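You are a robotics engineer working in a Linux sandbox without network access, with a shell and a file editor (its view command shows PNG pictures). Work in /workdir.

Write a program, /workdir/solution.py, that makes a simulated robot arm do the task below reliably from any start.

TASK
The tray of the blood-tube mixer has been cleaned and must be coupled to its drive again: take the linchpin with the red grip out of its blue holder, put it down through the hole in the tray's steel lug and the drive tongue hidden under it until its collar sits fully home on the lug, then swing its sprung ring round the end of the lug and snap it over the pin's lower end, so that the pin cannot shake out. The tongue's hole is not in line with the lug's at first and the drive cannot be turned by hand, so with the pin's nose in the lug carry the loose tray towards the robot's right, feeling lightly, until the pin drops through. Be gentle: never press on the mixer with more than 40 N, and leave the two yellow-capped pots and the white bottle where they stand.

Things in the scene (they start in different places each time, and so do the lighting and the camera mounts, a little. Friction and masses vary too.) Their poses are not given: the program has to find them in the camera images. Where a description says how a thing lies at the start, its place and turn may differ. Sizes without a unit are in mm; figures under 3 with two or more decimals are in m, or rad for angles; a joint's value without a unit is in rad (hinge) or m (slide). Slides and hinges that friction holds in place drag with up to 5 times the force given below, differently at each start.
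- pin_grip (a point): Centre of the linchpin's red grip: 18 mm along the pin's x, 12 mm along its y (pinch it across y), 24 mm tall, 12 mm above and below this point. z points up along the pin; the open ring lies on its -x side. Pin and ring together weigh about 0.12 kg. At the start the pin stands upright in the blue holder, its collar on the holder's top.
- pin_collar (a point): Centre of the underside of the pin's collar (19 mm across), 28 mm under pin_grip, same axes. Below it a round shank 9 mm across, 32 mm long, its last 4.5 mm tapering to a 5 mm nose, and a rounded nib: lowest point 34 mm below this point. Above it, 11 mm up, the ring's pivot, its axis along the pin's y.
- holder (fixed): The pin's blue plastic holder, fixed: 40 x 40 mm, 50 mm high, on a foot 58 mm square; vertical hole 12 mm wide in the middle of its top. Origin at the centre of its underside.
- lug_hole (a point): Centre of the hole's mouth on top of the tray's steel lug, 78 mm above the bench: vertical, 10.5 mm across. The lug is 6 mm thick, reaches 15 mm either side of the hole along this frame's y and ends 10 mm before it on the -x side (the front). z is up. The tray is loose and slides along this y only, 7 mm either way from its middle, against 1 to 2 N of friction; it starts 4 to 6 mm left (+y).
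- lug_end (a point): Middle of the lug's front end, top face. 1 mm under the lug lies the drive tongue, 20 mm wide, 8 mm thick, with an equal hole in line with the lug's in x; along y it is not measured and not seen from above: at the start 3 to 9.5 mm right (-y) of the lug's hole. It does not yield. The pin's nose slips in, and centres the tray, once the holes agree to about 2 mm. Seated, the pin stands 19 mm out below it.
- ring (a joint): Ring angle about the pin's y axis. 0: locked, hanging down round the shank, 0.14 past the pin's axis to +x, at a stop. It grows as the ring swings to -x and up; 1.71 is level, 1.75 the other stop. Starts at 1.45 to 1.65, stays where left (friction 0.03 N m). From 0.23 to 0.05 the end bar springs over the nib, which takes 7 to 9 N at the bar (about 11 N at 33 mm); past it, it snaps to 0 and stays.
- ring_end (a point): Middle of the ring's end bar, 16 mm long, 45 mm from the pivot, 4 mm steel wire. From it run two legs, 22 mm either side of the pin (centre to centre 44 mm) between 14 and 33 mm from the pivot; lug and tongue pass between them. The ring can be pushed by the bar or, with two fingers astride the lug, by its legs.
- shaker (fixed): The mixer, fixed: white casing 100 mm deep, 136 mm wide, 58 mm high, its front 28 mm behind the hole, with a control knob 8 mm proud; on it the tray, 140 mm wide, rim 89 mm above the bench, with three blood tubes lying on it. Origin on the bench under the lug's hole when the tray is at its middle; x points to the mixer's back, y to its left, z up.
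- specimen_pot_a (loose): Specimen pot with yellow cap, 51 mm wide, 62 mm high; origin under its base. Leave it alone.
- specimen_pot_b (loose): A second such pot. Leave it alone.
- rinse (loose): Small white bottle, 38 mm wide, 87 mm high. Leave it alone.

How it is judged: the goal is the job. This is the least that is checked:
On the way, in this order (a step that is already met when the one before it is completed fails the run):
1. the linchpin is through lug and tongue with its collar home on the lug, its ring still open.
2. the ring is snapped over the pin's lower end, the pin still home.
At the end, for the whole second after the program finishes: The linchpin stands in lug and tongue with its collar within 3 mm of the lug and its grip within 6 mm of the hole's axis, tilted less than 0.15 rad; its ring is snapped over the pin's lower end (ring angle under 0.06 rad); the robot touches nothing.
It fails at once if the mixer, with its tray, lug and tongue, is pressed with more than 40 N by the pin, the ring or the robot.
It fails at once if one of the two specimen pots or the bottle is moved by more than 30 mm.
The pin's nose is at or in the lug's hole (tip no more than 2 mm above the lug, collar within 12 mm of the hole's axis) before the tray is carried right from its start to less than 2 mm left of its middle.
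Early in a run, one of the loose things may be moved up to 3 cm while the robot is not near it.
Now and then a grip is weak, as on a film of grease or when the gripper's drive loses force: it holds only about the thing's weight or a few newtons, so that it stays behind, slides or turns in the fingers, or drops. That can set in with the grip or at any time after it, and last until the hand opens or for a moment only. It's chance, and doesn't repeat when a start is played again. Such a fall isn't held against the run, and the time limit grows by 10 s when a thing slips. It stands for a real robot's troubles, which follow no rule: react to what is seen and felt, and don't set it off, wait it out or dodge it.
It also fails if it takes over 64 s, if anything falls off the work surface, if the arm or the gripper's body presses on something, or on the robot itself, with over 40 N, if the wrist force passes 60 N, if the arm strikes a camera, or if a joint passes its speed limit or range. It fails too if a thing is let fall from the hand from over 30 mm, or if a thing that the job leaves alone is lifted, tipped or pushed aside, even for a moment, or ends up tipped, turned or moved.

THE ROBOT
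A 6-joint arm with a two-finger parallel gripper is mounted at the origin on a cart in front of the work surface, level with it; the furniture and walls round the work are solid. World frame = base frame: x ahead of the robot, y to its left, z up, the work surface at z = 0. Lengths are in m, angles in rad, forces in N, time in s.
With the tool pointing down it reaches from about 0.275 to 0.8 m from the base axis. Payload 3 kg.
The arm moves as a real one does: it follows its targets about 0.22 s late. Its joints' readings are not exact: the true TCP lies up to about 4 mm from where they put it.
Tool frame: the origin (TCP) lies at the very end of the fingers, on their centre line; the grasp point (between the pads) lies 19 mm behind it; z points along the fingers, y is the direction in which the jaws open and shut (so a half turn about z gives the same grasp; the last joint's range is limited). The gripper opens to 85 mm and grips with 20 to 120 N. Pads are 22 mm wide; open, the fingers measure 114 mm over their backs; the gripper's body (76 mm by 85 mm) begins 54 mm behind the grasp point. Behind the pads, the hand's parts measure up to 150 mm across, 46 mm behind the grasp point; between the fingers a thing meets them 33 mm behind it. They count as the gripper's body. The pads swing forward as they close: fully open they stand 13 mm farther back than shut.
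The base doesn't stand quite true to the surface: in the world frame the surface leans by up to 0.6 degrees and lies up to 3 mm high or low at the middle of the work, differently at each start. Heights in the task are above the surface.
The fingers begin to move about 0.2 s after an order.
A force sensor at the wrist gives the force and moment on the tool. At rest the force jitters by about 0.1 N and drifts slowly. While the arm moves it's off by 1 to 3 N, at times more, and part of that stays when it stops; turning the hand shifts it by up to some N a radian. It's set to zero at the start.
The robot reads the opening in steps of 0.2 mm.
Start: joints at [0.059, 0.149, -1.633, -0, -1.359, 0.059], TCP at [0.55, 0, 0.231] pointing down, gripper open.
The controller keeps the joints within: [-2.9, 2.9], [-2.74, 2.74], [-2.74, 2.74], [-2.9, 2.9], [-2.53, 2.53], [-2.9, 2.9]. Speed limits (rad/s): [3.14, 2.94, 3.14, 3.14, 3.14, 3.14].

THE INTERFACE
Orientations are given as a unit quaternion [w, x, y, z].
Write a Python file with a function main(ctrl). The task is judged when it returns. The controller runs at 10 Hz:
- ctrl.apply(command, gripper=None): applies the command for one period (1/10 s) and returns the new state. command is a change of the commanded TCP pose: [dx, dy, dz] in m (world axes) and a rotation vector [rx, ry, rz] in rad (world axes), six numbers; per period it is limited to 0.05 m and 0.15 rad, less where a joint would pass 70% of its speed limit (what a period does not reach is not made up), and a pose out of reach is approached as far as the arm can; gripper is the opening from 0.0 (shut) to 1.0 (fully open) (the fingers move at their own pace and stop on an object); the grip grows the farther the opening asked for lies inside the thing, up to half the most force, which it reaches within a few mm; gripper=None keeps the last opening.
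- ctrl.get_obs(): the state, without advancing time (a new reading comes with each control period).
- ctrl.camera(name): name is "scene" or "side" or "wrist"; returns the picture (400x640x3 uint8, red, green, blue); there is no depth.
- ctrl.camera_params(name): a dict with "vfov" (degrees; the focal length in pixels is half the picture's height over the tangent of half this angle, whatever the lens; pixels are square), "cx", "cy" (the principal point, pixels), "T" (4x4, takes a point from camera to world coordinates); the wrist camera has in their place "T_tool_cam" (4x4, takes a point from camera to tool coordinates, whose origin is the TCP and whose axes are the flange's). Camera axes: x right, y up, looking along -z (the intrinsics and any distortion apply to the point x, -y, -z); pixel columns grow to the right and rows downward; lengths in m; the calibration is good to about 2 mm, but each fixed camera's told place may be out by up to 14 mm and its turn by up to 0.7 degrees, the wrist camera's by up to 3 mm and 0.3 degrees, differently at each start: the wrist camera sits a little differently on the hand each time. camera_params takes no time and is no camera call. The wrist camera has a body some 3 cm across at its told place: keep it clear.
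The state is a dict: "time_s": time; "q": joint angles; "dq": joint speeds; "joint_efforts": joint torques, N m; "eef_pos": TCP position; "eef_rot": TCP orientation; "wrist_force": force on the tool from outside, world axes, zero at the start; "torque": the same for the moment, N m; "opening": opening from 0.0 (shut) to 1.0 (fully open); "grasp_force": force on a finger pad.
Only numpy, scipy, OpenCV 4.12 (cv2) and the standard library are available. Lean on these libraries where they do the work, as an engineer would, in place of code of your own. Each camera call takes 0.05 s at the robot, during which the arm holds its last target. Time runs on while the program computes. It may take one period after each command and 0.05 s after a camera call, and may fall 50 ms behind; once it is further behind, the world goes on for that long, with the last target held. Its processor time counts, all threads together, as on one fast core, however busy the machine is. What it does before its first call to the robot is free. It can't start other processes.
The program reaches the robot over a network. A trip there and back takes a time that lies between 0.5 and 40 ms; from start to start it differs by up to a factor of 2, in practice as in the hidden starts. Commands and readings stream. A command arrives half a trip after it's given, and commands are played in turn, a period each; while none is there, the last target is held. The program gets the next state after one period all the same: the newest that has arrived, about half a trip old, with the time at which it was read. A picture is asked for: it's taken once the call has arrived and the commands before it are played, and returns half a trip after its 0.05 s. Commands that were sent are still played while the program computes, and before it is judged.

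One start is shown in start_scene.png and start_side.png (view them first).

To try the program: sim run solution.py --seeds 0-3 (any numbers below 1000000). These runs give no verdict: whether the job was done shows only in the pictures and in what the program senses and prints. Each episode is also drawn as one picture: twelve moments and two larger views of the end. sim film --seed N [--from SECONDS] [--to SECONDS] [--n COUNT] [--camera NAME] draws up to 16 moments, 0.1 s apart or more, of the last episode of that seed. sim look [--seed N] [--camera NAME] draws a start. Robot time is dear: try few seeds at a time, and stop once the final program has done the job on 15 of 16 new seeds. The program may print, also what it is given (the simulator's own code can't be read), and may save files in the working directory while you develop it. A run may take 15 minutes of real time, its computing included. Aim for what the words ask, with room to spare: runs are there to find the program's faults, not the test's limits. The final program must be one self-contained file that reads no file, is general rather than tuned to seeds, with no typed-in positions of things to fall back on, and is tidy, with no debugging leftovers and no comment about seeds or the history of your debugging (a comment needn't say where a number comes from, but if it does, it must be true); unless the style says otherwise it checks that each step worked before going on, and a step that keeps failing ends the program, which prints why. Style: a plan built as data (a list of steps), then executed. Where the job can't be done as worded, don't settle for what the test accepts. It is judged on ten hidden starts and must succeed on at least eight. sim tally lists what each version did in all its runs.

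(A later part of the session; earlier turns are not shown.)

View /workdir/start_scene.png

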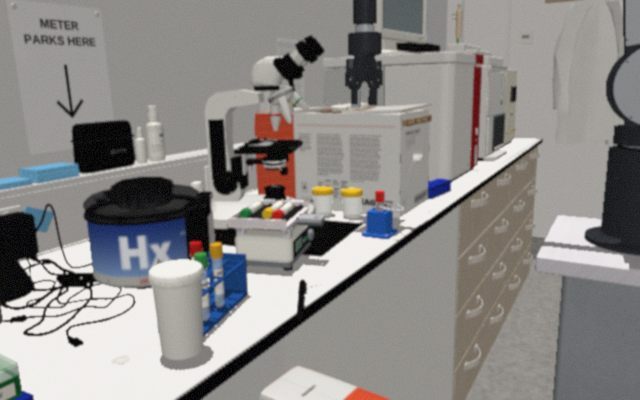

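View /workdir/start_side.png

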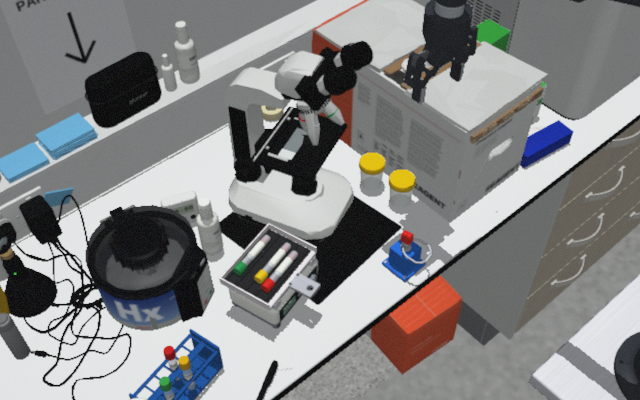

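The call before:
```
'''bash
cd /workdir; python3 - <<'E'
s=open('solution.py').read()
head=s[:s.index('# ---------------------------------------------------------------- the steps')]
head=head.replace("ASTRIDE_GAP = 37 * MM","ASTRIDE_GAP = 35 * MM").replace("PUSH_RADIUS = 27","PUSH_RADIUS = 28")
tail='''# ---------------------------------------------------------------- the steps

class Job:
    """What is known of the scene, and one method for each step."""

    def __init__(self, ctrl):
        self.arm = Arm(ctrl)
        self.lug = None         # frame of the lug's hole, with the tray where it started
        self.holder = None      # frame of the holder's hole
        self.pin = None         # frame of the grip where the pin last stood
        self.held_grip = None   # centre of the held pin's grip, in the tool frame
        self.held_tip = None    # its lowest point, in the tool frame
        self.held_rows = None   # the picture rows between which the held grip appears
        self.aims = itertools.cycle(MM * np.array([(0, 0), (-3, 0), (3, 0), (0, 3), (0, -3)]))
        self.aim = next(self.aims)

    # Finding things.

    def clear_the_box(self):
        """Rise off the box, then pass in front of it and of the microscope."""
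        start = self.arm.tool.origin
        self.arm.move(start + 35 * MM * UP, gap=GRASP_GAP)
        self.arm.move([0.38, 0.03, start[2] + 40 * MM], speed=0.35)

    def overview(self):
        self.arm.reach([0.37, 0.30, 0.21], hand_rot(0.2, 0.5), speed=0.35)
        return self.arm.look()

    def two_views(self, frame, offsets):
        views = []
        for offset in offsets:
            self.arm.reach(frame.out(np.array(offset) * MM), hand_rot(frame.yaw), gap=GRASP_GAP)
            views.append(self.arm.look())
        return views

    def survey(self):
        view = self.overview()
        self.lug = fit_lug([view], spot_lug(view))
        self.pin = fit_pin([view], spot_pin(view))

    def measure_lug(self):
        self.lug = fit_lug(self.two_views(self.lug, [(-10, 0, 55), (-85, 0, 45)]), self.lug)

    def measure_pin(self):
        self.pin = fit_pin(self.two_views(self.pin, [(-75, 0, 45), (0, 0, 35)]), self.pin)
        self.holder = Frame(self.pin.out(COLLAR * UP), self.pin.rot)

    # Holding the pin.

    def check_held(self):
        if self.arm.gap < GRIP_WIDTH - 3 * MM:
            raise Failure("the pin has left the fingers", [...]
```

```text
seed 1: ran (53.0 s, 0.17 s of it while the program computed)
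  peaks (forces smoothed over 0.04 s; joint_speed as a share of its limit): {'wrist_N': 18.42, 'joint_speed': 0.36}
  printed:
      0.0 s  clear the box
      1.0 s  survey
    lug [0.4354 0.394  0.078  0.539 ] 0.6362890005111694
    pin [479.2321 233.3869  78.3459  -0.0608] 0.3479433064417751
      2.9 s  measure lug
    lug [0.4359 0.3929 0.0796 0.5502] 0.5125564336776733
      6.0 s  measure pin
    pin [480.1471 233.3509  77.909   -0.123 ] 0.303860846031542
      9.0 s  grasp
      close 17.1 0 [ 0.2 -0.  -0.1]
      close 17.1 0 [ 0.2 -0.1  0. ]
      close 10.4 57 [-0.8 -1.6  9.2]
      close 10.4 61 [-0.1 -1.1  9.9]
      close 10.4 61 [-0.1 -1.2  9.7]
     11.3 s  lift
    rows [238 286] [238 286] -0.0 59.77700114250183
    nose [-0.7702  1.5194  0.    ] 0.572846531867981
     12.6 s  carry
    rows [238 287] [238 286] -0.4576880209516396 59.76401388645172
     15.2 s  enter lug
       15.4 [ 0.4 -0.2 10.7] [-0.  -0.1  0.1] 60
       15.5 [ 0.4 -0.2 10.7] [-0.   0.1  0. ] 60
       15.6 [ 0.4 -0.2 10.2] [-0.3  0.2 -0. ] 60
       15.7 [ 0.3 -0.2  8.9] [-0.1  0.2 -0.3] 60
       15.8 [ 0.1 -0.2  8. ] [ 0.   0.4 -0.3] 60
       15.9 [ 0.1 -0.1  7.4] [ 0.   0.4 -0. ] 60
       16.0 [ 0.1 -0.1  6.5] [-0.3  0.4  0.2] 60
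       16.1 [ 0.1 -0.1  5.6] [-0.3  0.1 -0.1] 60
       16.2 [ 0.  -0.1  4.8] [-0.3  0.4  0.1] 60
       16.3 [ 0.  -0.   4.1] [0.2 0.3 0.1] 60
       16.4 [-0.  -0.   3.8] [-0.   0.   0.1] 60
       16.5 [0.1 0.  3.3] [-0.2  0.3 -0.1] 60
       16.6 [0.  0.  2.7] [-0.   0.3  0.2] 60
       16.7 [-0.  -0.   2.2] [-0.1  0.5  0.2] 60
       16.8 [0.  0.  1.8] [-0.1  0.3 -0. ] 60
       16.9 [ 0.  -0.   1.3] [0.1 0.2 0.2] 60
       17.0 [-0.  -0.   0.7] [-0.2  0.3  0.2] 60
       17.1 [-0.   0.   0.2] [-0.   0.4  0.2] 60
       17.2 [-0.  -0.  -0.3] [ 0.   0.5 -0.2] 60
       17.3 [ 0.   0.  -0.8] [-0.1  0.2 -0.2] 60
       17.4 [-0.   0.  -1.3] [-0.1  0.2 -0.2] 60
       17.5 [-0.   0.  -1.8] [0.2 0.1 0.2] 60
       17.6 [ 0.   0.  -2.2] [-0.   0.4  0.1] 60
       17.7 [-0.   0.  -2.8] [0.3 0.6 0. ] 60
       17.8 [-0.   0.  -3.3] [0.2 0.4 0.1] 60
       17.9 [-0.  -0.  -3.8] [0.2 0.4 0.2] 60
       18.0 [-0.   0.  -4.2] [0.1 0.4 0.1] 60
       18.1 [ 0.  -0.  -4.7] [0.  0.2 0.2] 60
       18.2 [-0.   0.  -5.3] [-0.2  0.1  0.3] 60
       18.3 [-0.   0.  -5.7] [0.1 0.1 0.2] 60
       18.4 [-0.  -0.  -6.2] [-0.1  0.2  0.3] 60
       18.5 [-0.   0.  -6.7] [-0.2  0.4  0.4] 60
       18.6 [-0.  -0.  -7.2] [-0.2  0.1 -0. ] 60
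       18.7 [-0.   0.  -7.8] [-0.1 -0.1  0.2] 60
       18.8 [-0.1 -0.  -8.2] [-0.3  0.3  0.4] 60
       18.9 [-0.1 -0.  -8.7] [-0.8  0.6  0.4] 60
       19.0 [-0.2 -0.  -9.3] [-1.1  0.8  0.4] 60
       19.1 [-0.2 -0.  -9.8] [-1.5  0.7  0.1] 60
       19.2 [ -0.2   0.3 -10.3] [-0.7  0.2  0.2] 60
       19.3 [ -0.2   0.3 -10.8] [-1.   0.2  1.9] 60
       19.4 [ -0.    0.4 -10.9] [-1.6 -0.1  5.6] 61
       19.5 [  0.1   0.4 -11. ] [-2.8 -0.5  9.3] 61
       19.6 [  0.2   0.4 -11. ] [-3.  -0.4  9.9] 61
       19.7 [  0.1   0.4 -11.1] [-2.9 -0.2  9.8] 61
    rows [238 287] [238 286] -0.45754311973192857 61.12909555435181
     19.8 s  carry tray
       19.8 [  0.1   0.4 -11.1] [-2.9 -0.3  9.9] 61
       19.9 [  0.2   0.4 -11. ] [-2.9 -0.3 10. ] 61
       20.0 [  0.2   0.4 -11.1] [-2.9 -0.3 10. ] 61
       20.1 [  0.2   0.4 -11. ] [-2.9 -0.2 10. ] 61
       20.2 [  0.2   0.4 -11.1] [-2.9 -0.2  9.9] 61
       20.3 [  0.1   0.4 -11.1] [-2.9 -0.3  9.9] 61
       20.4 [  0.1   0.4 -11.1] [-2.7 -0.3 10.1] 61
       20.5 [  0.    0.4 -11.2] [-1.9  0.4 14.7] 62
       20.6 [ -0.1   0.3 -11.2] [-1.9  0.3 15.7] 62
       20.7 [ -0.1   0.4 -11.2] [-1.7  0.3 15.7] 62
       20.8 [ -0.1   0.4 -11.2] [-1.7  0.3 15.8] 62
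       20.9 [ -0.    0.4 -11.2] [-1.8  0.3 15.7] 62
       21.0 [ -0.1   0.3 -11.2] [-1.8  0.2 15.8] 62
       21.1 [ -0.1   0.4 -11.2] [-1.7  0.3 15.7] 62
       21.2 [ -0.1   0.4 -11.2] [-1.6  0.2 15.9] 62
       21.3 [ -0.1   0.3 -11.2] [-1.9  0.3 15.9] 62
       21.4 [ -0.1   0.3 -11.2] [-1.6  0.3 15.9] 62
       21.5 [ -0.    0.4 -11.2] [-1.8  0.3 15.8] 62
       21.6 [ -0.    0.3 -11.2] [-1.7  0.4 15.8] 62
       21.7 [ -0.    0.3 -11.2] [-1.7  0.3 15.7] 62
       21.8 [ -0.    0.3 -11.2] [-1.6  0.2 15.9] 62
       21.9 [ -0.    0.4 -11.2] [-1.7  0.3 15.8] 62
       22.0 [ -0.    0.4 -11.2] [-1.7  0.3 15.7] 62
       22.1 [ -0.1   0.3 -11.2] [-1.7  0.3 15.8] 62
       22.2 [ -0.1   0.4 -11.2] [-1.7  0.4 15.9] 62
       22.3 [ -0.    0.4 -11.2] [-1.7  0.2 15.8] 62
       22.4 [ -0.    0.4 -11.2] [-1.7  0.4 15.8] 62
       22.5 [ -0.1   0.4 -11.2] [-1.8  0.2 15.8] 62
       22.6 [ -0.1   0.4 -11.2] [-1.6  0.3 15.8] 62
       22.7 [ -0.    0.4 -11.2] [-1.8  0.3 15.8] 62
       22.8 [ -0.    0.4 -11.2] [-1.7  0.2 15.9] 62
       22.9 [ -0.2   0.3 -11.3] [-0.9  0.5 20.4] 63
       23.0 [ -0.2   0.3 -11.3] [-0.7  0.7 19.7] 62
       23.1 [ -0.2   0.3 -11.3] [-0.7  0.6 19.8] 62
       23.2 [ -0.2   0.3 -11.3] [-0.8  0.5 19.7] 62
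       23.3 [ -0.2   0.3 -11.3] [-0.9  0.6 19.6] 62
       23.4 [ -0.2   0.3 -11.3] [-0.8  0.6 19.8] 62
       23.5 [ -0.2   0.3 -11.3] [-0.7  0.6 19.7] 62
       23.6 [ -0.2   0.3 -11.3] [-0.8  0.6 19.8] 62
       23.7 [ -0.2   0.3 -11.3] [-0.8  0.6 19.7] 62
       23.8 [ -0.2   0.3 -11.3] [-0.9  0.7 19.9] 62
       23.9 [ -0.2   0.3 -11.3] [-0.9  0.6 19.7] 62
       24.0 [ -0.2   0.3 -11.3] [-0.7  0.7 19.7] 62
       24.1 [ -0.2   0.3 -11.3] [-0.7  0.6 19.7] 62
       24.2 [ -0.2   0.3 -11.3] [-0.7  0.8 19.8] 62
       24.3 [ -0.2   0.3 -11.3] [-0.9  0.6 19.7] 62
       24.4 [ -0.2   0.3 -11.3] [-0.7  0.7 19.7] 62
       24.5 [ -0.2   0.3 -11.3] [-0.7  0.8 19.7] 62
       24.6 [ -0.2   0.3 -11.4] [-0.8  0.6 19.7] 62
       24.7 [ -0.2   0.3 -11.3] [-0.7  0.7 19.7] 62
       24.8 [ -0.2   0.3 -11.3] [-0.8  0.7 19.8] 62
       24.9 [ -0.2   0.3 -11.3] [-0.8  0.7 19.8] 62
       25.0 [ -0.2   0.3 -11.3] [-0.8  0.6 19.7] 62
       25.1 [ -0.2   0.3 -11.3] [-0.8  0.6 19.7] 62
       25.2 [ -0.2   0.3 -11.3] [-0.7  0.7 19.7] 62
       25.3 [ -0.2   0.3 -11.3] [-0.7  0.6 19.8] 62
       25.4 [ -0.2   0.3 -11.3] [-0.9  0.7 19.7] 62
       25.5 [ -0.2   0.3 -11.3] [-0.8  0.7 19.7] 62
       25.6 [ -0.2   0.3 -11.3] [-0.7  0.7 19.7] 62
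       25.7 [ -0.2   0.3 -11.3] [-0.7  0.8 19.7] 62
       25.8 [ -0.2   0.3 -11.3] [-0.8  0.6 19.7] 62
       25.9 [ -0.2   0.3 -11.3] [-0.7  0.6 19.7] 62
       26.0 [ -0.2   0.3 -11.3] [-0.8  0.7 19.6] 62
       26.1 [ -0.2   0.3 -11.3] [-0.7  0.6 19.7] 62
       26.2 [ -0.2   0.3 -11.3] [-0.7  0.6 19.7] 62
       26.3 [ -0.2   0.3 -11.3] [-0.7  0.6 19.8] 62
       26.4 [ -0.2   0.3 -11.3] [-0.8  0.7 19.7] 62
       26.5 [ -0.2   0.3 -11.3] [-0.7  0.7 19.8] 62
       26.6 [ -0.2   0.3 -11.3] [-0.7  0.6 19.7] 62
       26.7 [ -0.2   0.3 -11.3] [-0.7  0.7 19.6] 62
       26.8 [ -0.2   0.3 -11.3] [-0.7  0.6 19.7] 62
       26.9 [ -0.2   0.3 -11.3] [-0.8  0.7 19.8] 62
       27.0 [ -0.2   0.3 -11.3] [-0.7  0.7 19.7] 62
       27.1 [ -0.2   0.3 -11.3] [-0.7  0.7 19.8] 62
       27.2 [ -0.2   0.3 -11.3] [-0.7  0.6 19.7] 62
       27.3 [ -0.2   0.3 -11.3] [-0.7  0.6 19.8] 62
       27.4 [ -0.2   0.3 -11.3] [-0.8  0.6 19.7] 62
       27.5 [ -0.2   0.3 -11.3] [-0.8  0.6 19.7] 62
       27.6 [ -0.2   0.3 -11.3] [-0.7  0.6 19.7] 62
       27.7 [ -0.2   0.3 -11.3] [-0.7  0.7 19.6] 62
       27.8 [ -0.2   0.3 -11.3] [-0.7  0.6 19.8] 62
       27.9 [ -0.2   0.3 -11.3] [-0.8  0.7 19.7] 62
       28.0 [ -0.2   0.3 -11.3] [-0.8  0.7 19.8] 62
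       28.1 [ -0.2   0.3 -11.3] [-0.8  0.6 19.8] 62
       28.2 [ -0.2   0.3 -11.3] [-0.7  0.8 19.7] 62
       28.3 [ -0.2   0.3 -11.3] [-0.7  0.5 19.8] 62
       28.4 [ -0.2   0.3 -11.3] [-0.7  0.7 19.7] 62
       28.5 [ -0.2   0.3 -11.3] [-0.8  0.5 19.8] 62
       28.6 [ -0.2   0.3 -11.3] [-0.7  0.7 19.7] 62
       28.7 [ -0.2   0.3 -11.3] [-0.8  0.6 19.8] 62
    rows [238 287] [238 286] -0.4572039926093751 62.452794313430786
       28.9 [ -0.2   0.3 -11.3] [-0.8  0.6 19.7] 62
             failed: the pin does not drop into the tongue
     28.9 s  back off
       28.9 [ -0.2   0.3 -11.3] [-0.8  0.6 19.7] 62
     29.9 s  enter lug
       30.1 [-1.5 -2.6 12.2] [-0.2  0.   0. ] 60
       30.2 [-1.4 -2.6 12.3] [-0.   0.1 -0.2] 60
       30.3 [-1.4 -2.6 12.3] [-0.1  0.1 -0.1] 60
       30.4 [-1.4 -2.6 12.3] [-0.   0.1 -0.1] 60
       30.5 [-1.4 -2.6 12.3] [ 0.  -0.  -0.2] 60
       30.6 [-0.7 -2.5 12.3] [0.2 0.1 0.2] 60
       30.7 [ 0.1 -2.3 12.4] [-0.2  0.2  0. ] 60
       30.8 [-0.1 -2.3 12. ] [-0.3 -0.3  0.4] 60
       30.9 [-1.3 -2.6 10.7] [ 0.2 -0.3 -0.2] 60
       31.0 [-2.  -2.6  9.9] [-0.  -0.5 -0.3] 60
       31.1 [-2.4 -1.6  9.4] [ 0.2 -0.1 -0.4] 60
       31.2 [-2.8 -0.6  8.7] [ 0.2  0.2 -0.1] 60
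       31.3 [-3.1  0.1  8. ] [-0.  -0.1 -0. ] 60
       31.4 [-3.3  0.5  7.5] [-0.1 -0.3  0.2] 60
       31.5 [-3.2  0.7  7.2] [-0.1 -0.1  0.1] 60
       31.6 [-3.1  0.8  6.9] [-0.2 -0.2 -0. ] 60
       31.7 [-3.   0.9  6.6] [-0.1 -0.  -0.1] 60
       31.8 [-3.   0.9  6.3] [-0.4  0.  -0.1] 60
       31.9 [-3.3  0.8  5.1] [ 0.2  0.  -0.1] 60
       32.0 [-3.4  0.5  4.2] [-0.2 -0.1 -0.1] 60
       32.1 [-3.5  0.3  3.7] [ 0.  -0.1 -0. ] 60
       32.2 [-3.4  0.3  3.4] [-0.2  0.   0.1] 60
       32.3 [-3.4  0.3  2.9] [-0.  -0.   0.2] 60
       32.4 [-3.4  0.3  2.3] [0.1 0.2 0. ] 60
       32.5 [-3.4  0.3  1.8] [-0.  -0.   0.3] 60
       32.6 [-3.3  0.3  1.3] [-0.1 -0.1  0.1] 60
       32.7 [-3.3  0.3  0.8] [-0.2  0.   0.2] 60
       32.8 [-3.2  0.3  0.3] [0.1 0.1 0.2] 60
       32.9 [-3.2  0.3 -0.1] [0.1 0.1 0.4] 60
       33.0 [-3.2  0.3 -0.6] [-0.2  0.3  0.4] 60
       33.1 [-3.2  0.3 -1.1] [-0.2 -0.   0.1] 60
       33.2 [-3.2  0.3 -1.6] [-0.1 -0.1  0.2] 60
       33.3 [-3.2  0.3 -2.1] [-0.1 -0.4  0.3] 60
       33.4 [-3.2  0.3 -2.6] [-0.1 -0.1  0. ] 60
       33.5 [-3.2  0.3 -3.1] [-0.2  0.   0.2] 60
       33.6 [-3.2 -0.  -3.6] [-0.3  0.2  0.2] 60
       33.7 [-3.1 -0.6 -4.1] [ 0.4  0.2 -0. ] 60
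       33.8 [-3.  -0.8 -4.6] [ 0.2 -0.  -0.1] 60
       33.9 [-3.  -0.8 -5.1] [-0.2 -0.   0.1] 60
       34.0 [-3.  -0.8 -5.6] [-0.1 -0.3 -0.1] 60
       34.1 [-3.  -0.8 -6. ] [ 0.1  0.1 -0.1] 60
       34.2 [-2.9 -0.8 -6.5] [0.3 0.1 0.4] 60
       34.3 [-2.8 -0.8 -6.9] [0.5 0.2 0.7] 60
       34.4 [-2.7 -0.7 -7.4] [0.9 0.6 0.9] 60
       34.5 [-2.6 -0.7 -7.8] [1.7 0.6 1.4] 60
       34.6 [-2.5 -0.7 -8.1] [1.9 0.9 2. ] 60
       34.7 [-2.5 -0.7 -8.5] [1.9 0.9 3.2] 60
       34.8 [-2.5 -0.7 -9. ] [3.3 1.  0.8] 60
       34.9 [-2.6 -0.7 -9.5] [3.9 0.9 0.9] 60
       35.0 [-2.6 -0.7 -9.6] [4.  0.9 1.1] 60
       35.1 [ -2.5  -0.7 -10. ] [3.5 0.8 1. ] 60
       35.2 [ -2.4  -0.7 -10.5] [3.3 0.9 0.8] 60
       35.3 [ -2.4  -0.7 -11. ] [3.5 0.8 6.1] 61
       35.4 [ -2.4  -0.7 -11.1] [3.2 0.7 8.8] 61
       35.5 [ -2.3  -0.7 -11.1] [2.7 0.7 9.9] 61
       35.6 [ -2.3  -0.7 -11.1] [2.8 0.7 9.9] 61
    rows [238 287] [238 286] -0.4580374915914116 60.955270528793335
     35.7 s  carry tray
       35.7 [ -2.3  -0.7 -11.1] [ 2.7  0.6 10. ] 61
       35.8 [ -2.3  -0.7 -11.1] [ 2.8  0.7 10. ] 61
       35.9 [ -2.3  -0.7 -11.1] [ 2.7  0.7 10. ] 61
       36.0 [ -2.3  -0.7 -11.1] [2.6 0.8 9.8] 61
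       36.1 [ -2.4  -0.7 -11.2] [2.6 0.6 9.9] 61
       36.2 [ -2.3  -0.9 -11.1] [2.5 2.6 9.4] 61
       36.3 [ -2.2  -1.4 -11.2] [2.4 2.3 7.8] 61
       36.4 [ -2.2  -2.  -11.2] [2.  1.8 6. ] 61
       36.5 [ -2.1  -2.6 -11.2] [1.6 1.6 3.1] 60
       36.6 [ -2.   -3.4 -11.3] [ 0.9  1.3 -0. ] 60
       36.7 [ -2.   -3.7 -11.3] [1.4 1.1 0.5] 60
       36.8 [ -2.   -4.3 -11.6] [1.2 1.1 0.1] 60
       36.9 [ -2.4  -4.7 -12.6] [3.2 0.9 1. ] 60
       37.0 [ -2.3  -4.8 -13.2] [2.7 0.9 0.9] 60
       37.1 [ -2.3  -4.8 -13.5] [2.6 1.  0.6] 60
       37.2 [ -2.2  -4.8 -14.1] [2.4 0.7 0.4] 60
       37.3 [ -2.2  -4.8 -14.7] [2.2 0.8 0.3] 60
       37.4 [ -2.1  -4.8 -15.2] [2.  0.4 0.9] 60
       37.5 [ -2.   -4.9 -15.7] [ 1.8 -0.4  0.5] 60
       37.6 [ -2.   -4.9 -16.3] [ 1.7 -0.2  0.4] 60
       37.7 [ -1.9  -4.9 -16.9] [ 1.2 -0.4  0.2] 60
       37.8 [ -1.8  -4.9 -17.4] [ 1.1 -0.7  0.4] 60
       37.9 [ -1.8  -4.9 -17.9] [ 1.  -0.7  0.4] 60
       38.0 [ -1.8  -4.9 -18.5] [ 0.7 -0.9  0. ] 60
     38.0 s  seat
       38.0 [ -1.8  -4.9 -18.5] [ 0.7 -0.9  0. ] 60
       38.1 [ -1.7  -4.9 -19. ] [ 0.4 -0.8  0.1] 60
       38.2 [ -1.6  -4.9 -19.9] [ 0.7 -0.9 -0. ] 60
       38.3 [ -1.6  -4.8 -21.4] [ 0.4 -1.1  0.1] 60
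       38.4 [ -1.7  -4.8 -22.6] [ 0.7 -1.1  0.2] 60
       38.5 [ -1.6  -4.8 -23.5] [ 0.6 -1.   0.1] 60
       38.6 [ -1.6  -4.8 -24.7] [ 0.5 -0.9 -0. ] 60
       38.7 [ -1.6  -4.8 -25.9] [ 0.4 -0.7  0.4] 60
       38.8 [ -1.6  -4.8 -27. ] [ 0.7 -1.1  0.5] 60
       38.9 [ -1.5  -4.8 -28.2] [ 0.4 -0.7  0.1] 60
       39.0 [ -1.6  -4.8 -29. ] [ 0.5 -0.7  0.2] 60
       39.1 [ -1.6  -4.8 -29.2] [ 0.6 -0.9  0.4] 60
       39.2 [ -1.5  -4.8 -29.6] [ 0.4 -0.6  0.3] 60
       39.3 [ -1.5  -4.8 -30.3] [ 0.3 -0.6  0.3] 60
       39.4 [ -1.5  -4.8 -30.8] [ 0.4 -0.7  0.2] 60
       39.5 [ -1.5  -4.8 -31.2] [ 0.3 -0.9  0.3] 60
       39.6 [ -1.5  -4.8 -31.8] [ 0.6 -1.   0.4] 60
       39.7 [ -1.6  -4.8 -32.3] [ 0.3 -0.8  0.3] 60
       39.8 [ -1.5  -4.8 -32.8] [ 0.6 -0.7  0.3] 60
       39.9 [ -1.5  -4.8 -33.3] [ 0.3 -1.2  0.1] 60
       40.0 [ -1.5  -5.1 -33.8] [-0.1  0.3 -0.1] 60
       40.1 [ -1.5  -5.1 -34.3] [-0.2  0.2 -0.1] 60
       40.2 [ -1.5  -5.1 -34.8] [0.  0.5 0.2] 60
       40.3 [ -1.5  -5.1 -35.3] [0.2 0.2 0.2] 60
       40.4 [ -1.4  -5.1 -35.7] [-0.3 -0.1  3.9] 60
       40.5 [ -1.3  -5.1 -35.8] [-0.8 -0.1  7.2] 61
       40.6 [ -1.2  -5.  -35.9] [-1.2 -0.2  9.2] 61
    rows [238 287] [238 286] -0.45790230894640505 61.00223422050476
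    seated 35.85547270031358
     40.7 s  release
     41.5 s  face ring
    pin [436.9112 388.1035 108.5411   0.5781] 0.3033985663332399
    home? [-1.6233  1.8483  0.9649]
     43.2 s  swing ring
       43.5 [-29.7  -0.1  50.6] [ 0.1 -0.2  0. ]
       43.6 [-29.5  -0.1  50.6] [-0.  -0.2 -0.1]
       43.7 [-29.1   0.1  50.6] [-0.2 -0.4 -0.1]
       43.8 [-28.5   0.4  50.1] [ 0.2 -0.5  0.3]
       43.9 [-28.5   0.5  46.6] [-0.4 -0.6  0. ]
       44.0 [-29.2   0.5  41.2] [-0.4 -0.1  0.2]
       44.1 [-29.6   0.5  36.3] [-0.3 -0.5  0.1]
       44.2 [-29.9   0.6  32.6] [ 0.1 -0.3  0. ]
       44.3 [-29.9   0.7  29.7] [-0.   0.1 -0.1]
       44.4 [-29.8   0.9  27.3] [-0.1  0.3  0.1]
       44.5 [-29.6   1.1  24.9] [ 0.  -0.   0.3]
       44.6 [-29.4   1.3  22.5] [-1.3 -0.7  1.3]
       44.7 [-28.9   1.3  20.2] [-1.9 -0.4  0.6]
       44.8 [-28.2   0.5  17.8] [-1.1 -0.1  1.6]
       44.9 [-27.6  -0.3  15.1] [-1.1  0.5  1.5]
       45.0 [-27.3  -1.   12.3] [-0.5  0.3  1.4]
       45.1 [-27.2  -1.4   9.2] [-0.6  0.   2.1]
       45.2 [-25.4  -1.1   7.7] [-1.3 -0.1  1.6]
       45.3 [-23.4  -0.7   6.6] [-2.1 -0.7  0.3]
       45.4 [-21.1  -0.2   5.5] [-2.9 -1.8  0.4]
       45.5 [-18.8  -0.    4.5] [-3.6 -1.6 -0.3]
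       45.6 [-16.4   0.1   3.7] [-3.2 -1.1 -0.3]
     45.6 s  snap ring
       45.7 [-14.    0.3   3. ] [-3.7 -0.1 -0.9]
       45.8 [-12.2   0.1   2.2] [-3.4  0.7 -1.1]
< truncated lines 308-353 >
...0.1 0. ]
      close 10.4 57 [-0.2 -0.4  9.6]
      close 10.4 61 [ 0.3 -0.  10.4]
      close 10.4 61 [ 0.3  0.  10.4]
     11.2 s  lift
    rows [238 286] [238 286] -0.0 59.60714399814606
    nose [-0.625  -0.4921  0.    ] 0.6724797487258911
     12.6 s  carry
    rows [238 286] [238 286] -0.0 59.59825873374939
     14.8 s  enter lug
       15.0 [ 1.1  0.1 11.5] [-0.2  0.1 -0. ] 60
       15.1 [ 0.7 -0.1 11. ] [-0.2  0.5  0.1] 60
       15.2 [ 0.6 -0.1 10.5] [0.2 0.4 0. ] 60
       15.3 [ 0.4 -0.2  9.4] [0.  0.2 0.1] 60
       15.4 [ 0.2 -0.2  8.5] [ 0.2 -0.   0.3] 60
       15.5 [ 0.1 -0.2  7.8] [0.1 0.3 0.3] 60
       15.6 [ 0.  -0.2  7. ] [-0.2  0.   0.3] 60
       15.7 [-0.1 -0.2  6. ] [0.2 0.  0.3] 60
       15.8 [-0.1 -0.2  5.2] [0.2 0.3 0.3] 60
       15.9 [-0.1 -0.1  4.4] [0.4 0.4 0.1] 60
       16.0 [-0.1 -0.1  3.7] [-0.1 -0.   0.1] 60
       16.1 [-0.1 -0.1  3.4] [-0.1  0.3  0.3] 60
       16.2 [-0. -0.  3.] [ 0.1 -0.1  0.2] 60
       16.3 [-0.1 -0.   2.4] [ 0.4 -0.1  0.3] 60
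       16.4 [-0.  -0.   1.9] [ 0.3 -0.2 -0.1] 60
       16.5 [-0.   0.   1.4] [ 0.3 -0.3 -0.1] 60
       16.6 [-0.   0.   0.9] [ 0.1 -0.1  0.1] 60
       16.7 [-0.  -0.   0.4] [-0.   0.   0.1] 60
       16.8 [-0.  -0.  -0.1] [-0.1 -0.2 -0.1] 60
       16.9 [-0.   0.  -0.6] [-0.1 -0.3  0.5] 60
       17.0 [-0.  -0.  -1.1] [ 0.2 -0.4 -0.2] 60
       17.1 [-0.  -0.  -1.6] [ 0.3  0.2 -0.1] 60
       17.2 [-0.  -0.  -2.1] [-0.1 -0.  -0.2] 60
       17.3 [-0.   0.  -2.6] [ 0. -0. -0.] 60
       17.4 [-0.  -0.  -3.1] [ 0.   0.1 -0.1] 60
       17.5 [-0.  -0.  -3.6] [ 0.2 -0.2 -0.4] 60
       17.6 [-0.  -0.  -4.1] [ 0.3 -0.2  0.1] 60
       17.7 [-0.1  0.1 -4.6] [ 0.1 -0.3 -0.3] 60
       17.8 [-0.3  0.4 -5.2] [-0.  -0.2  0.1] 60
       17.9 [-0.3  0.4 -5.6] [-0.2 -0.1  0. ] 60
       18.0 [-0.3  0.4 -6.2] [ 0.  -0.1  0.1] 60
       18.1 [-0.3  0.4 -6.7] [ 0.2  0.1 -0. ] 60
       18.2 [-0.3  0.4 -7.2] [ 0.2 -0.1  0.3] 60
       18.3 [-0.3  0.4 -7.7] [0.2 0.2 0.3] 60
       18.4 [-0.3  0.4 -8.2] [0.2 0.1 0.1] 60
       18.5 [-0.3  0.4 -8.8] [ 0.2  0.4 -0.1] 60
       18.6 [-0.2  0.4 -9.3] [ 0.1  0.1 -0.2] 60
       18.7 [-0.1  0.5 -9.5] [-0.6 -0.6  5.3] 60
       18.8 [-0.   0.5 -9.6] [-1.2 -0.9  8.8] 61
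       18.9 [ 0.   0.5 -9.6] [-1.5 -0.9  9.4] 61
       19.0 [ 0.   0.5 -9.6] [-1.6 -1.   9.3] 61
    rows [238 286] [238 286] -0.0 60.86213707923889
     19.1 s  carry tray
       19.1 [ 0.   0.6 -9.6] [-1.5 -1.   9.5] 61
       19.2 [ 0.   0.5 -9.6] [-1.5 -0.9  9.4] 61
       19.3 [ 0.   0.5 -9.6] [-1.5 -1.   9.4] 61
       19.4 [ 0.   0.6 -9.6] [-1.4 -0.9  9.5] 61
       19.5 [ 0.   0.5 -9.6] [-1.6 -0.9  9.3] 61
       19.6 [ 0.   0.5 -9.6] [-1.7 -1.   9.4] 61
       19.7 [-0.1  0.5 -9.8] [-0.8 -0.2 14.3] 62
       19.8 [-0.2  0.4 -9.8] [-0.3  0.2 15.4] 62
       19.9 [-0.2  0.4 -9.8] [-0.3  0.2 15.5] 62
       20.0 [-0.2  0.4 -9.8] [-0.2  0.2 15.5] 62
       20.1 [-0.2  0.4 -9.9] [-0.2  0.2 15.6] 62
       20.2 [-0.2  0.4 -9.8] [-0.2  0.2 15.5] 62
       20.3 [-0.2  0.4 -9.9] [-0.3  0.1 15.6] 62
       20.4 [-0.2  0.4 -9.8] [-0.3  0.2 15.5] 62
       20.5 [-0.2  0.4 -9.8] [-0.2  0.2 15.4] 62
       20.6 [-0.2  0.4 -9.8] [-0.3  0.  15.6] 62
       20.7 [-0.2  0.4 -9.8] [-0.2  0.2 15.4] 62
       20.8 [-0.2  0.4 -9.8] [-0.2  0.3 15.5] 62
       20.9 [-0.2  0.4 -9.9] [-0.3  0.2 15.5] 62
       21.0 [-0.2  0.4 -9.8] [-0.3  0.1 15.4] 62
       21.1 [-0.2  0.4 -9.8] [-0.3  0.3 15.4] 62
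       21.2 [-0.2  0.4 -9.8] [-0.2  0.2 15.4] 62
       21.3 [-0.2  0.4 -9.8] [-0.2  0.2 15.5] 62
       21.4 [-0.2  0.4 -9.9] [-0.3  0.2 15.5] 62
       21.5 [-0.2  0.4 -9.9] [-0.2  0.1 15.4] 62
       21.6 [-0.2  0.4 -9.8] [-0.3  0.1 15.6] 62
       21.7 [-0.2  0.4 -9.8] [-0.2  0.2 15.5] 62
       21.8 [-0.2  0.4 -9.8] [-0.2  0.2 15.6] 62
       21.9 [-0.2  0.4 -9.8] [-0.1  0.2 15.6] 62
       22.0 [-0.2  0.4 -9.8] [-0.2  0.1 15.6] 62
       22.1 [-0.2  0.4 -9.8] [-0.2 -0.  15.5] 62
       22.2 [-0.2  0.4 -9.8] [-0.3  0.2 15.5] 62
       22.3 [-0.2  0.4 -9.8] [-0.1  0.3 15.5] 62
       22.4 [-0.2  0.4 -9.8] [-0.2  0.1 15.5] 62
       22.5 [-0.2  0.4 -9.8] [-0.2  0.1 15.6] 62
       22.6 [-0.2  0.4 -9.8] [-0.2  0.2 15.5] 62
       22.7 [-0.2  0.4 -9.8] [-0.2  0.  15.4] 62
       22.8 [-0.2  0.4 -9.8] [-0.3  0.  15.5] 62
       22.9 [-0.2  0.4 -9.8] [-0.3  0.  15.5] 62
       23.0 [-0.2  0.4 -9.8] [-0.2  0.2 15.4] 62
       23.1 [-0.2  0.4 -9.8] [-0.1  0.1 15.5] 62
       23.2 [-0.2  0.4 -9.8] [-0.2  0.1 15.5] 62
       23.3 [-0.2  0.4 -9.8] [-0.2  0.1 15.6] 62
       23.4 [-0.3  0.4 -9.9] [-0.2  0.2 15.5] 62
       23.5 [-0.2  0.4 -9.8] [-0.3  0.1 15.6] 62
       23.6 [-0.2  0.4 -9.8] [-0.1  0.1 15.6] 62
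       23.7 [-0.2  0.4 -9.9] [-0.3  0.1 15.6] 62
       23.8 [-0.2  0.4 -9.8] [-0.2  0.2 15.6] 62
       23.9 [-0.2  0.4 -9.8] [-0.2  0.1 15.6] 62
       24.0 [-0.2  0.4 -9.8] [-0.3  0.1 15.5] 62
       24.1 [-0.2  0.4 -9.8] [-0.3  0.2 15.6] 62
       24.2 [-0.2  0.4 -9.9] [-0.2  0.1 15.6] 62
       24.3 [-0.2  0.4 -9.8] [-0.3  0.2 15.6] 62
       24.4 [-0.2  0.4 -9.8] [-0.2  0.1 15.5] 62
       24.5 [-0.2  0.4 -9.9] [-0.2  0.1 15.6] 62
       24.6 [-0.2  0.4 -9.8] [-0.2  0.  15.6] 62
       24.7 [-0.2  0.4 -9.8] [-0.2  0.1 15.7] 62
       24.8 [-0.2  0.4 -9.8] [-0.2  0.1 15.6] 62
       24.9 [-0.2  0.4 -9.8] [-0.2 -0.1 15.5] 62
       25.0 [-0.2  0.4 -9.8] [-0.2  0.2 15.6] 62
       25.1 [-0.2  0.4 -9.8] [-0.3 -0.  15.7] 62
       25.2 [-0.2  0.4 -9.9] [-0.3  0.1 15.5] 62
       25.3 [-0.2  0.4 -9.8] [-0.2  0.1 15.5] 62
       25.4 [-0.2  0.4 -9.8] [-0.2  0.2 15.6] 62
       25.5 [-0.2  0.4 -9.8] [-0.3  0.  15.5] 62
       25.6 [-0.2  0.4 -9.8] [-0.3  0.1 15.6] 62
       25.7 [-0.2  0.4 -9.8] [-0.2  0.  15.6] 62
       25.8 [-0.2  0.4 -9.8] [-0.4  0.1 15.6] 62
       25.9 [-0.2  0.4 -9.9] [-0.2  0.2 15.5] 62
       26.0 [-0.2  0.4 -9.8] [-0.2 -0.  15.5] 62
       26.1 [-0.2  0.4 -9.8] [-0.3 -0.  15.7] 62
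       26.2 [-0.2  0.4 -9.8] [-0.2  0.  15.6] 62
       26.3 [-0.2  0.4 -9.9] [-0.2  0.1 15.6] 62
       26.4 [-0.2  0.4 -9.8] [-0.2  0.  15.5] 62
       26.5 [-0.2  0.4 -9.8] [-0.4  0.  15.5] 62
       26.6 [-0.2  0.4 -9.8] [-0.2  0.1 15.6] 62
       26.7 [-0.2  0.4 -9.8] [-0.2  0.1 15.6] 62
       26.8 [-0.3  0.4 -9.9] [-0.3  0.  15.6] 62
       26.9 [-0.2  0.4 -9.8] [-0.2  0.1 15.7] 62
       27.0 [-0.2  0.4 -9.8] [-0.4  0.2 15.6] 62
       27.1 [-0.2  0.4 -9.8] [-0.3 -0.  15.6] 62
       27.2 [-0.2  0.4 -9.8] [-0.2  0.  15.5] 62
       27.3 [-0.2  0.4 -9.8] [-0.3  0.1 15.6] 62
       27.4 [-0.2  0.4 -9.9] [-0.3  0.1 15.4] 62
       27.5 [-0.2  0.4 -9.8] [-0.2  0.1 15.6] 62
       27.6 [-0.2  0.4 -9.8] [-0.4  0.  15.6] 62
       27.7 [-0.2  0.4 -9.8] [-0.3  0.1 15.6] 62
       27.8 [-0.2  0.4 -9.8] [-0.2  0.  15.6] 62
       27.9 [-0.2  0.4 -9.9] [-0.2  0.  15.6] 62
       28.0 [-0.2  0.4 -9.8] [-0.3  0.2 15.6] 62
    rows [238 286] [238 286] -0.0 61.71409249305725
       28.2 [-0.2  0.4 -9.9] [-0.3  0.  15.6] 62
             failed: the pin does not drop into the tongue
     28.2 s  back off
       28.2 [-0.2  0.4 -9.9] [-0.3  0.  15.6] 62
     29.3 s  enter lug
       29.5 [-0.5 -2.5 11.4] [-0.   0.   0.1] 60
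       29.6 [-0.4 -2.5 11.5] [-0.1  0.2  0.1] 60
       29.7 [-0.4 -2.5 11.5] [-0.1  0.2 -0.1] 60
       29.8 [-0.5 -2.5 11.5] [-0.1  0.2  0. ] 60
       29.9 [-0.4 -2.5 11.5] [-0.   0.1 -0. ] 60
       30.0 [ 0.3 -2.1 11.5] [-0.1 -0.3 -0.1] 60
       30.1 [ 0.9 -1.8 11.5] [-0.1 -0.1 -0.1] 60
       30.2 [ 0.8 -2.4 11. ] [ 0.   0.6 -0.1] 60
       30.3 [-0.2 -2.9  9.9] [ 0.1  0.2 -0. ] 60
       30.4 [-0.6 -2.2  9.6] [ 0.1 -0.2 -0.2] 60
       30.5 [-1.1 -1.2  9.3] [-0.1 -0.   0.4] 60
       30.6 [-1.7 -0.5  8.6] [ 0.5 -0.1 -0.2] 60
       30.7 [-2.3 -0.   8. ] [-0.1  0.1  0.2] 60
       30.8 [-2.6  0.3  7.6] [ 0.1  0.  -0. ] 60
       30.9 [-2.9  0.5  7.1] [ 0.3 -0.1 -0.2] 60
       31.0 [-3.   0.6  6.7] [-0.  -0.2  0.1] 60
       31.1 [-3.   0.6  6.3] [ 0.3 -0.1  0.3] 60
       31.2 [-3.3  0.4  5.1] [-0.1 -0.2 -0.1] 60
       31.3 [-3.5  0.3  4.2] [ 0.2 -0.  -0.2] 60
       31.4 [-3.6  0.2  3.7] [ 0.3 -0.   0.1] 60
       31.5 [-3.6  0.3  3.4] [ 0.3  0.2 -0.1] 60
       31.6 [-3.5  0.3  2.9] [ 0.2 -0.1 -0.1] 60
       31.7 [-3.5  0.3  2.3] [0.3 0.  0.2] 60
       31.8 [-3.5  0.3  1.8] [0.2 0.1 0.2] 60
       31.9 [-3.4  0.4  1.3] [ 0.3  0.3 -0. ] 60
       32.0 [-3.4  0.4  0.8] [ 0.2  0.4 -0.1] 60
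       32.1 [-3.4  0.4  0.3] [ 0.1  0.1 -0.2] 60
       32.2 [-3.4  0.4 -0.2] [ 0.2  0.5 -0.1] 60
       32.3 [-3.3  0.4 -0.7] [0.4 0.2 0.1] 60
       32.4 [-3.4  0.4 -1.2] [0.2 0.5 0.2] 60
       32.5 [-3.4  0.4 -1.7] [-0.2  0.   0.2] 60
       32.6 [-3.4  0.4 -2.1] [-0.2  0.   0.1] 60
       32.7 [-3.3  0.4 -2.6] [-0.1 -0.   0.3] 60
       32.8 [-3.2  0.4 -3.1] [ 0.7 -0.3  0.7] 60
       32.9 [-3.2  0.5 -3.5] [ 0.8 -0.3  0.8] 60
       33.0 [-3.1  0.5 -3.9] [ 1.4 -0.6  1.5] 60
       33.1 [-3.1  0.5 -4.3] [ 1.8 -1.1  2. ] 60
       33.2 [-3.   0.5 -4.8] [ 2.4 -1.1  2.3] 60
       33.3 [-3.   0.5 -5.1] [ 2.8 -1.1  2.5] 60
       33.4 [-2.9  0.5 -5.2] [ 3.  -1.1  2.8] 60
    rows [238 286] [238 286] -0.0 59.98167157173157
     33.5 s  carry tray
       33.5 [-2.9  0.5 -5.4] [ 3.4 -1.2  3.2] 60
       33.6 [-2.9  0.5 -5.6] [ 3.6 -1.   3.3] 60
       33.7 [-2.8  0.1 -5.9] [3.  0.1 2.1] 60
       33.8 [-2.7 -0.5 -6.1] [2.9 1.2 2.4] 60
       33.9 [-2.6 -0.9 -6.3] [2.9 1.3 2.7] 60
       34.0 [-2.5 -1.4 -6.6] [3.7 0.9 3. ] 60
       34.1 [-2.4 -1.9 -6.9] [4.  1.4 4.4] 60
       34.2 [-2.4 -2.4 -7.1] [3.7 1.3 4.3] 60
       34.3 [-2.4 -3.  -7.3] [3.8 1.2 5.8] 60
       34.4 [-2.3 -3.5 -7.8] [4.7 1.4 1.4] 60
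       34.5 [-2.3 -4.1 -8. ] [4.8 1.2 1.1] 60
       34.6 [-2.4 -4.4 -8.2] [5.2 0.9 1.3] 60
       34.7 [-2.2 -4.3 -8.6] [4.2 1.  1. ] 60
       34.8 [-2.1 -4.3 -8.8] [3.9 0.7 1.4] 60
       34.9 [-2.1 -4.4 -9.6] [3.8 1.1 1.3] 60
       35.0 [ -2.   -4.4 -10.3] [3.9 1.5 1.1] 60
       35.1 [ -2.   -4.4 -10.7] [3.5 1.2 1. ] 60
       35.2 [ -1.9  -4.4 -11.2] [3.  1.2 0.5] 60
       35.3 [ -1.7  -4.4 -11.7] [2.5 0.6 0.9] 60
       35.4 [ -1.7  -4.4 -12.1] [2.1 1.  1.1] 60
       35.5 [ -1.7  -4.4 -13. ] [2.4 1.2 0.7] 60
       35.6 [ -1.7  -4.5 -13.4] [2.2 1.2 0.6] 60
       35.7 [ -1.6  -4.5 -13.9] [2.3 1.  0.6] 60
       35.8 [ -1.6  -4.4 -14.5] [2.1 0.9 0.8] 60
       35.9 [ -1.5  -4.5 -15.1] [1.9 0.8 0.5] 60
       36.0 [ -1.4  -4.5 -15.5] [1.4 0.7 0.4] 60
       36.1 [ -1.4  -4.5 -16.1] [1.  0.8 0.1] 60
       36.2 [ -1.4  -4.5 -16.7] [0.8 0.9 0.2] 60
       36.3 [ -1.3  -4.5 -17.2] [0.5 0.9 0.1] 60
       36.4 [ -1.3  -4.5 -17.7] [0.4 0.6 0.1] 60
       36.5 [ -1.2  -4.4 -18.2] [-0.   0.2  0.4] 60
     36.5 s  seat
       36.5 [ -1.2  -4.4 -18.2] [-0.   0.2  0.4] 60
       36.6 [ -1.3  -4.5 -18.8] [0.3 0.3 0.2] 60
       36.7 [ -1.2  -4.4 -19.6] [-0.1  0.   0.2] 60
       36.8 [ -1.2  -4.4 -21.1] [0.4 0.3 0.1] 60
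       36.9 [ -1.2  -4.4 -22.3] [ 0.5 -0.  -0. ] 60
       37.0 [ -1.2  -4.4 -23.3] [0.3 0.3 0.1] 60
       37.1 [ -1.1  -4.4 -24.5] [0.6 0.3 0.2] 60
       37.2 [ -1.1  -4.4 -25.7] [ 0.4 -0.1 -0.2] 60
       37.3 [ -1.1  -4.4 -26.8] [0.6 0.  0.2] 60
       37.4 [ -1.1  -4.4 -28. ] [0.4 0.8 0.1] 60
       37.5 [ -1.2  -4.4 -28.8] [0.4 0.4 0.1] 60
       37.6 [ -1.1  -4.4 -29. ] [0.3 0.1 0.3] 60
       37.7 [ -1.1  -4.3 -29.4] [0.1 0.1 0.3] 60
       37.8 [ -1.1  -4.4 -30.1] [0.5 0.1 0.1] 60
       37.9 [ -1.1  -4.3 -30.6] [ 0.3 -0.   0.4] 60
       38.0 [ -1.1  -4.4 -31. ] [0.2 0.2 0.6] 60
       38.1 [ -1.1  -4.4 -31.6] [0.3 0.  0.3] 60
       38.2 [ -1.1  -4.4 -32.1] [ 0.3  0.1 -0.1] 60
       38.3 [ -1.1  -4.4 -32.6] [-0.2 -0.1 -0.1] 60
       38.4 [ -1.1  -4.4 -33.1] [0.2 0.2 0.3] 60
       38.5 [ -1.1  -4.3 -33.6] [ 0.3  0.2 -0.2] 60
       38.6 [ -1.1  -4.4 -34.1] [0.3 0.3 0.3] 60
       38.7 [ -0.8  -4.5 -34.3] [-0.7  1.1  5.6] 60
       38.8 [ -0.7  -4.6 -34.4] [-1.8  0.4 11.3] 61
       38.9 [ -0.7  -4.6 -34.4] [-2.2  0.5 12.1] 61
    rows [238 286] [238 286] -0.0 61.21779441833496
    seated 34.36913760067976
     39.0 s  release
     39.8 s  face ring
    pin [417.591  361.9802 106.2438   0.3059] 0.26346557968256884
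    home? [-1.5135 -0.7482  0.4879]
     41.6 s  swing ring
       41.9 [-29.7  -0.1  50.6] [ 0.1 -0.   0. ]
       42.0 [-29.6   0.   50.6] [-0.1  0.1  0.1]
       42.1 [-29.2   0.4  50.5] [-0.3  0.5  0.1]
       42.2 [-28.7   1.1  49.9] [0.3 0.1 0.5]
       42.3 [-29.    1.2  46.3] [ 0.1 -0.6  0.9]
       42.4 [-29.7   1.   41. ] [ 0.4 -0.8  0.4]
       42.5 [-30.3   0.9  36.2] [-0.7 -0.1 -0.4]
       42.6 [-30.6   1.1  32.5] [ 0.1 -0.   0.2]
       42.7 [-30.7   1.3  29.7] [-0.4 -0.7  0.1]
       42.8 [-30.5   1.2  27.3] [-0.3  0.4  0. ]
       42.9 [-29.9   0.5  24.9] [-0.1 -0.2  0.7]
       43.0 [-29.2   0.   22.6] [-1.8  0.8  1.3]
       43.1 [-28.5  -0.3  20.3] [-2.5  1.4  1. ]
       43.2 [-27.9  -0.5  17.8] [-2.   1.1  1.4]
       43.3 [-27.4  -0.8  15.1] [-1.4  0.9  1.4]
       43.4 [-26.9  -1.2  12.3] [-0.3  0.9  1.3]
       43.5 [-26.5  -1.8   9.5] [-0.1  0.7  1.9]
       43.6 [-25.1  -1.7   7.6] [-1.7 -0.   1.4]
       43.7 [-22.8  -0.8   6.8] [-2.4  0.4  0.6]
       43.8 [-20.6  -0.2   5.8] [-2.3 -0.2  0.4]
       43.9 [-18.4   0.1   4.7] [-2.7 -1.  -0.1]
       44.0 [-16.2   0.1   3.8] [-3.  -1.  -0.9]
     44.0 s  snap ring
       44.1 [-14.1  -0.    2.9] [-2.9 -0.4 -1.1]
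       44.2 [-12.2  -0.1   2.2] [-2.9  0.1 -1.7]
       44.3 [-11.1  -0.1   2. ] [-2.7  0.9 -0.7]
       44.4 [-10.4  -0.    2. ] [-3.   0.5 -1. ]
       44.5 [-9.7 -0.1  2. ] [-3.2  0.5 -1.3]
       44.6 [-9.  -0.1  2. ] [-3.4  0.3 -1.5]
       44.7 [-8.4 -0.1  2. ] [-3.1  0.5 -1.6]
       44.8 [-7.7 -0.1  2. ] [-2.9  0.2 -1.4]
       44.9 [-7.1 -0.1  2. ] [-3.4  0.5 -1.6]
       45.0 [-6.4 -0.1  2.1] [-3.5 -0.2 -1.9]
       45.1 [-5.8 -0.1  2.1] [-3.2  0.2 -1.9]
       45.2 [-5.1 -0.1  2.2] [-3.2  0.2 -1.9]
       45.3 [-4.4 -0.1  2.2] [-3.4  0.2 -1.8]
       45.4 [-4.  -0.1  2.1] [-3.   0.1 -1.9]
       45.5 [-3.5 -0.   2. ] [-3.2  0.3 -2.1]
       45.6 [-3. -0.  2.] [-2.9 -0.  -1.8]
       45.7 [-2.4 -0.   2. ] [-3.  -0.1 -1.9]
       45.8 [-1.8 -0.   2. ] [-3.   0.1 -1.8]
       45.9 [-1.2 -0.   2. ] [-3.3  0.3 -1.8]
       46.0 [-0.8 -0.1  1.8] [-5.2  0.8 -1.9]
       46.1 [-0.5 -0.2  1.6] [-7.2  1.1 -1.9]
       46.2 [-0.2 -0.2  1.3] [-8.8  1.4 -1.8]
       46.3 [ 0.1 -0.2  1. ] [-10.7   1.7  -2. ]
       46.4 [ 0.4 -0.3  0.8] [-11.6   2.1  -2.4]
       46.5 [ 0.7 -0.3  0.5] [-12.1   2.   -2.7]
       46.6 [ 1.2 -0.4  0.3] [-12.1   2.1  -4.1]
       46.7 [ 1.9 -0.3  0.4] [-6.3  1.1 -3.3]
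       46.8 [4.1 0.3 1.9] [-2.8 -0.5 -1.7]
       46.9 [4.9 0.1 2.1] [-4.1  0.  -1.6]
       47.0 [ 5.2 -0.1  1.8] [-6.1  1.2 -1.1]
       47.1 [ 5.5 -0.2  1.6] [-9.1  2.3 -0.9]
       47.2 [ 5.7 -0.2  1.4] [-10.9   2.4  -0.5]
       47.3 [ 6.  -0.2  1.1] [-13.8   2.1   0.3]
    snap 0.0156 13.800178370735853
     47.7 s  inspect
    The pin is home and its ring is snapped shut.
    saved d/r220220_76.pkl
seed 1 drawn, picture: /workdir/pics/film_7_1.png
seed 2 drawn, picture: /workdir/pics/film_7_2.png
2 run
```

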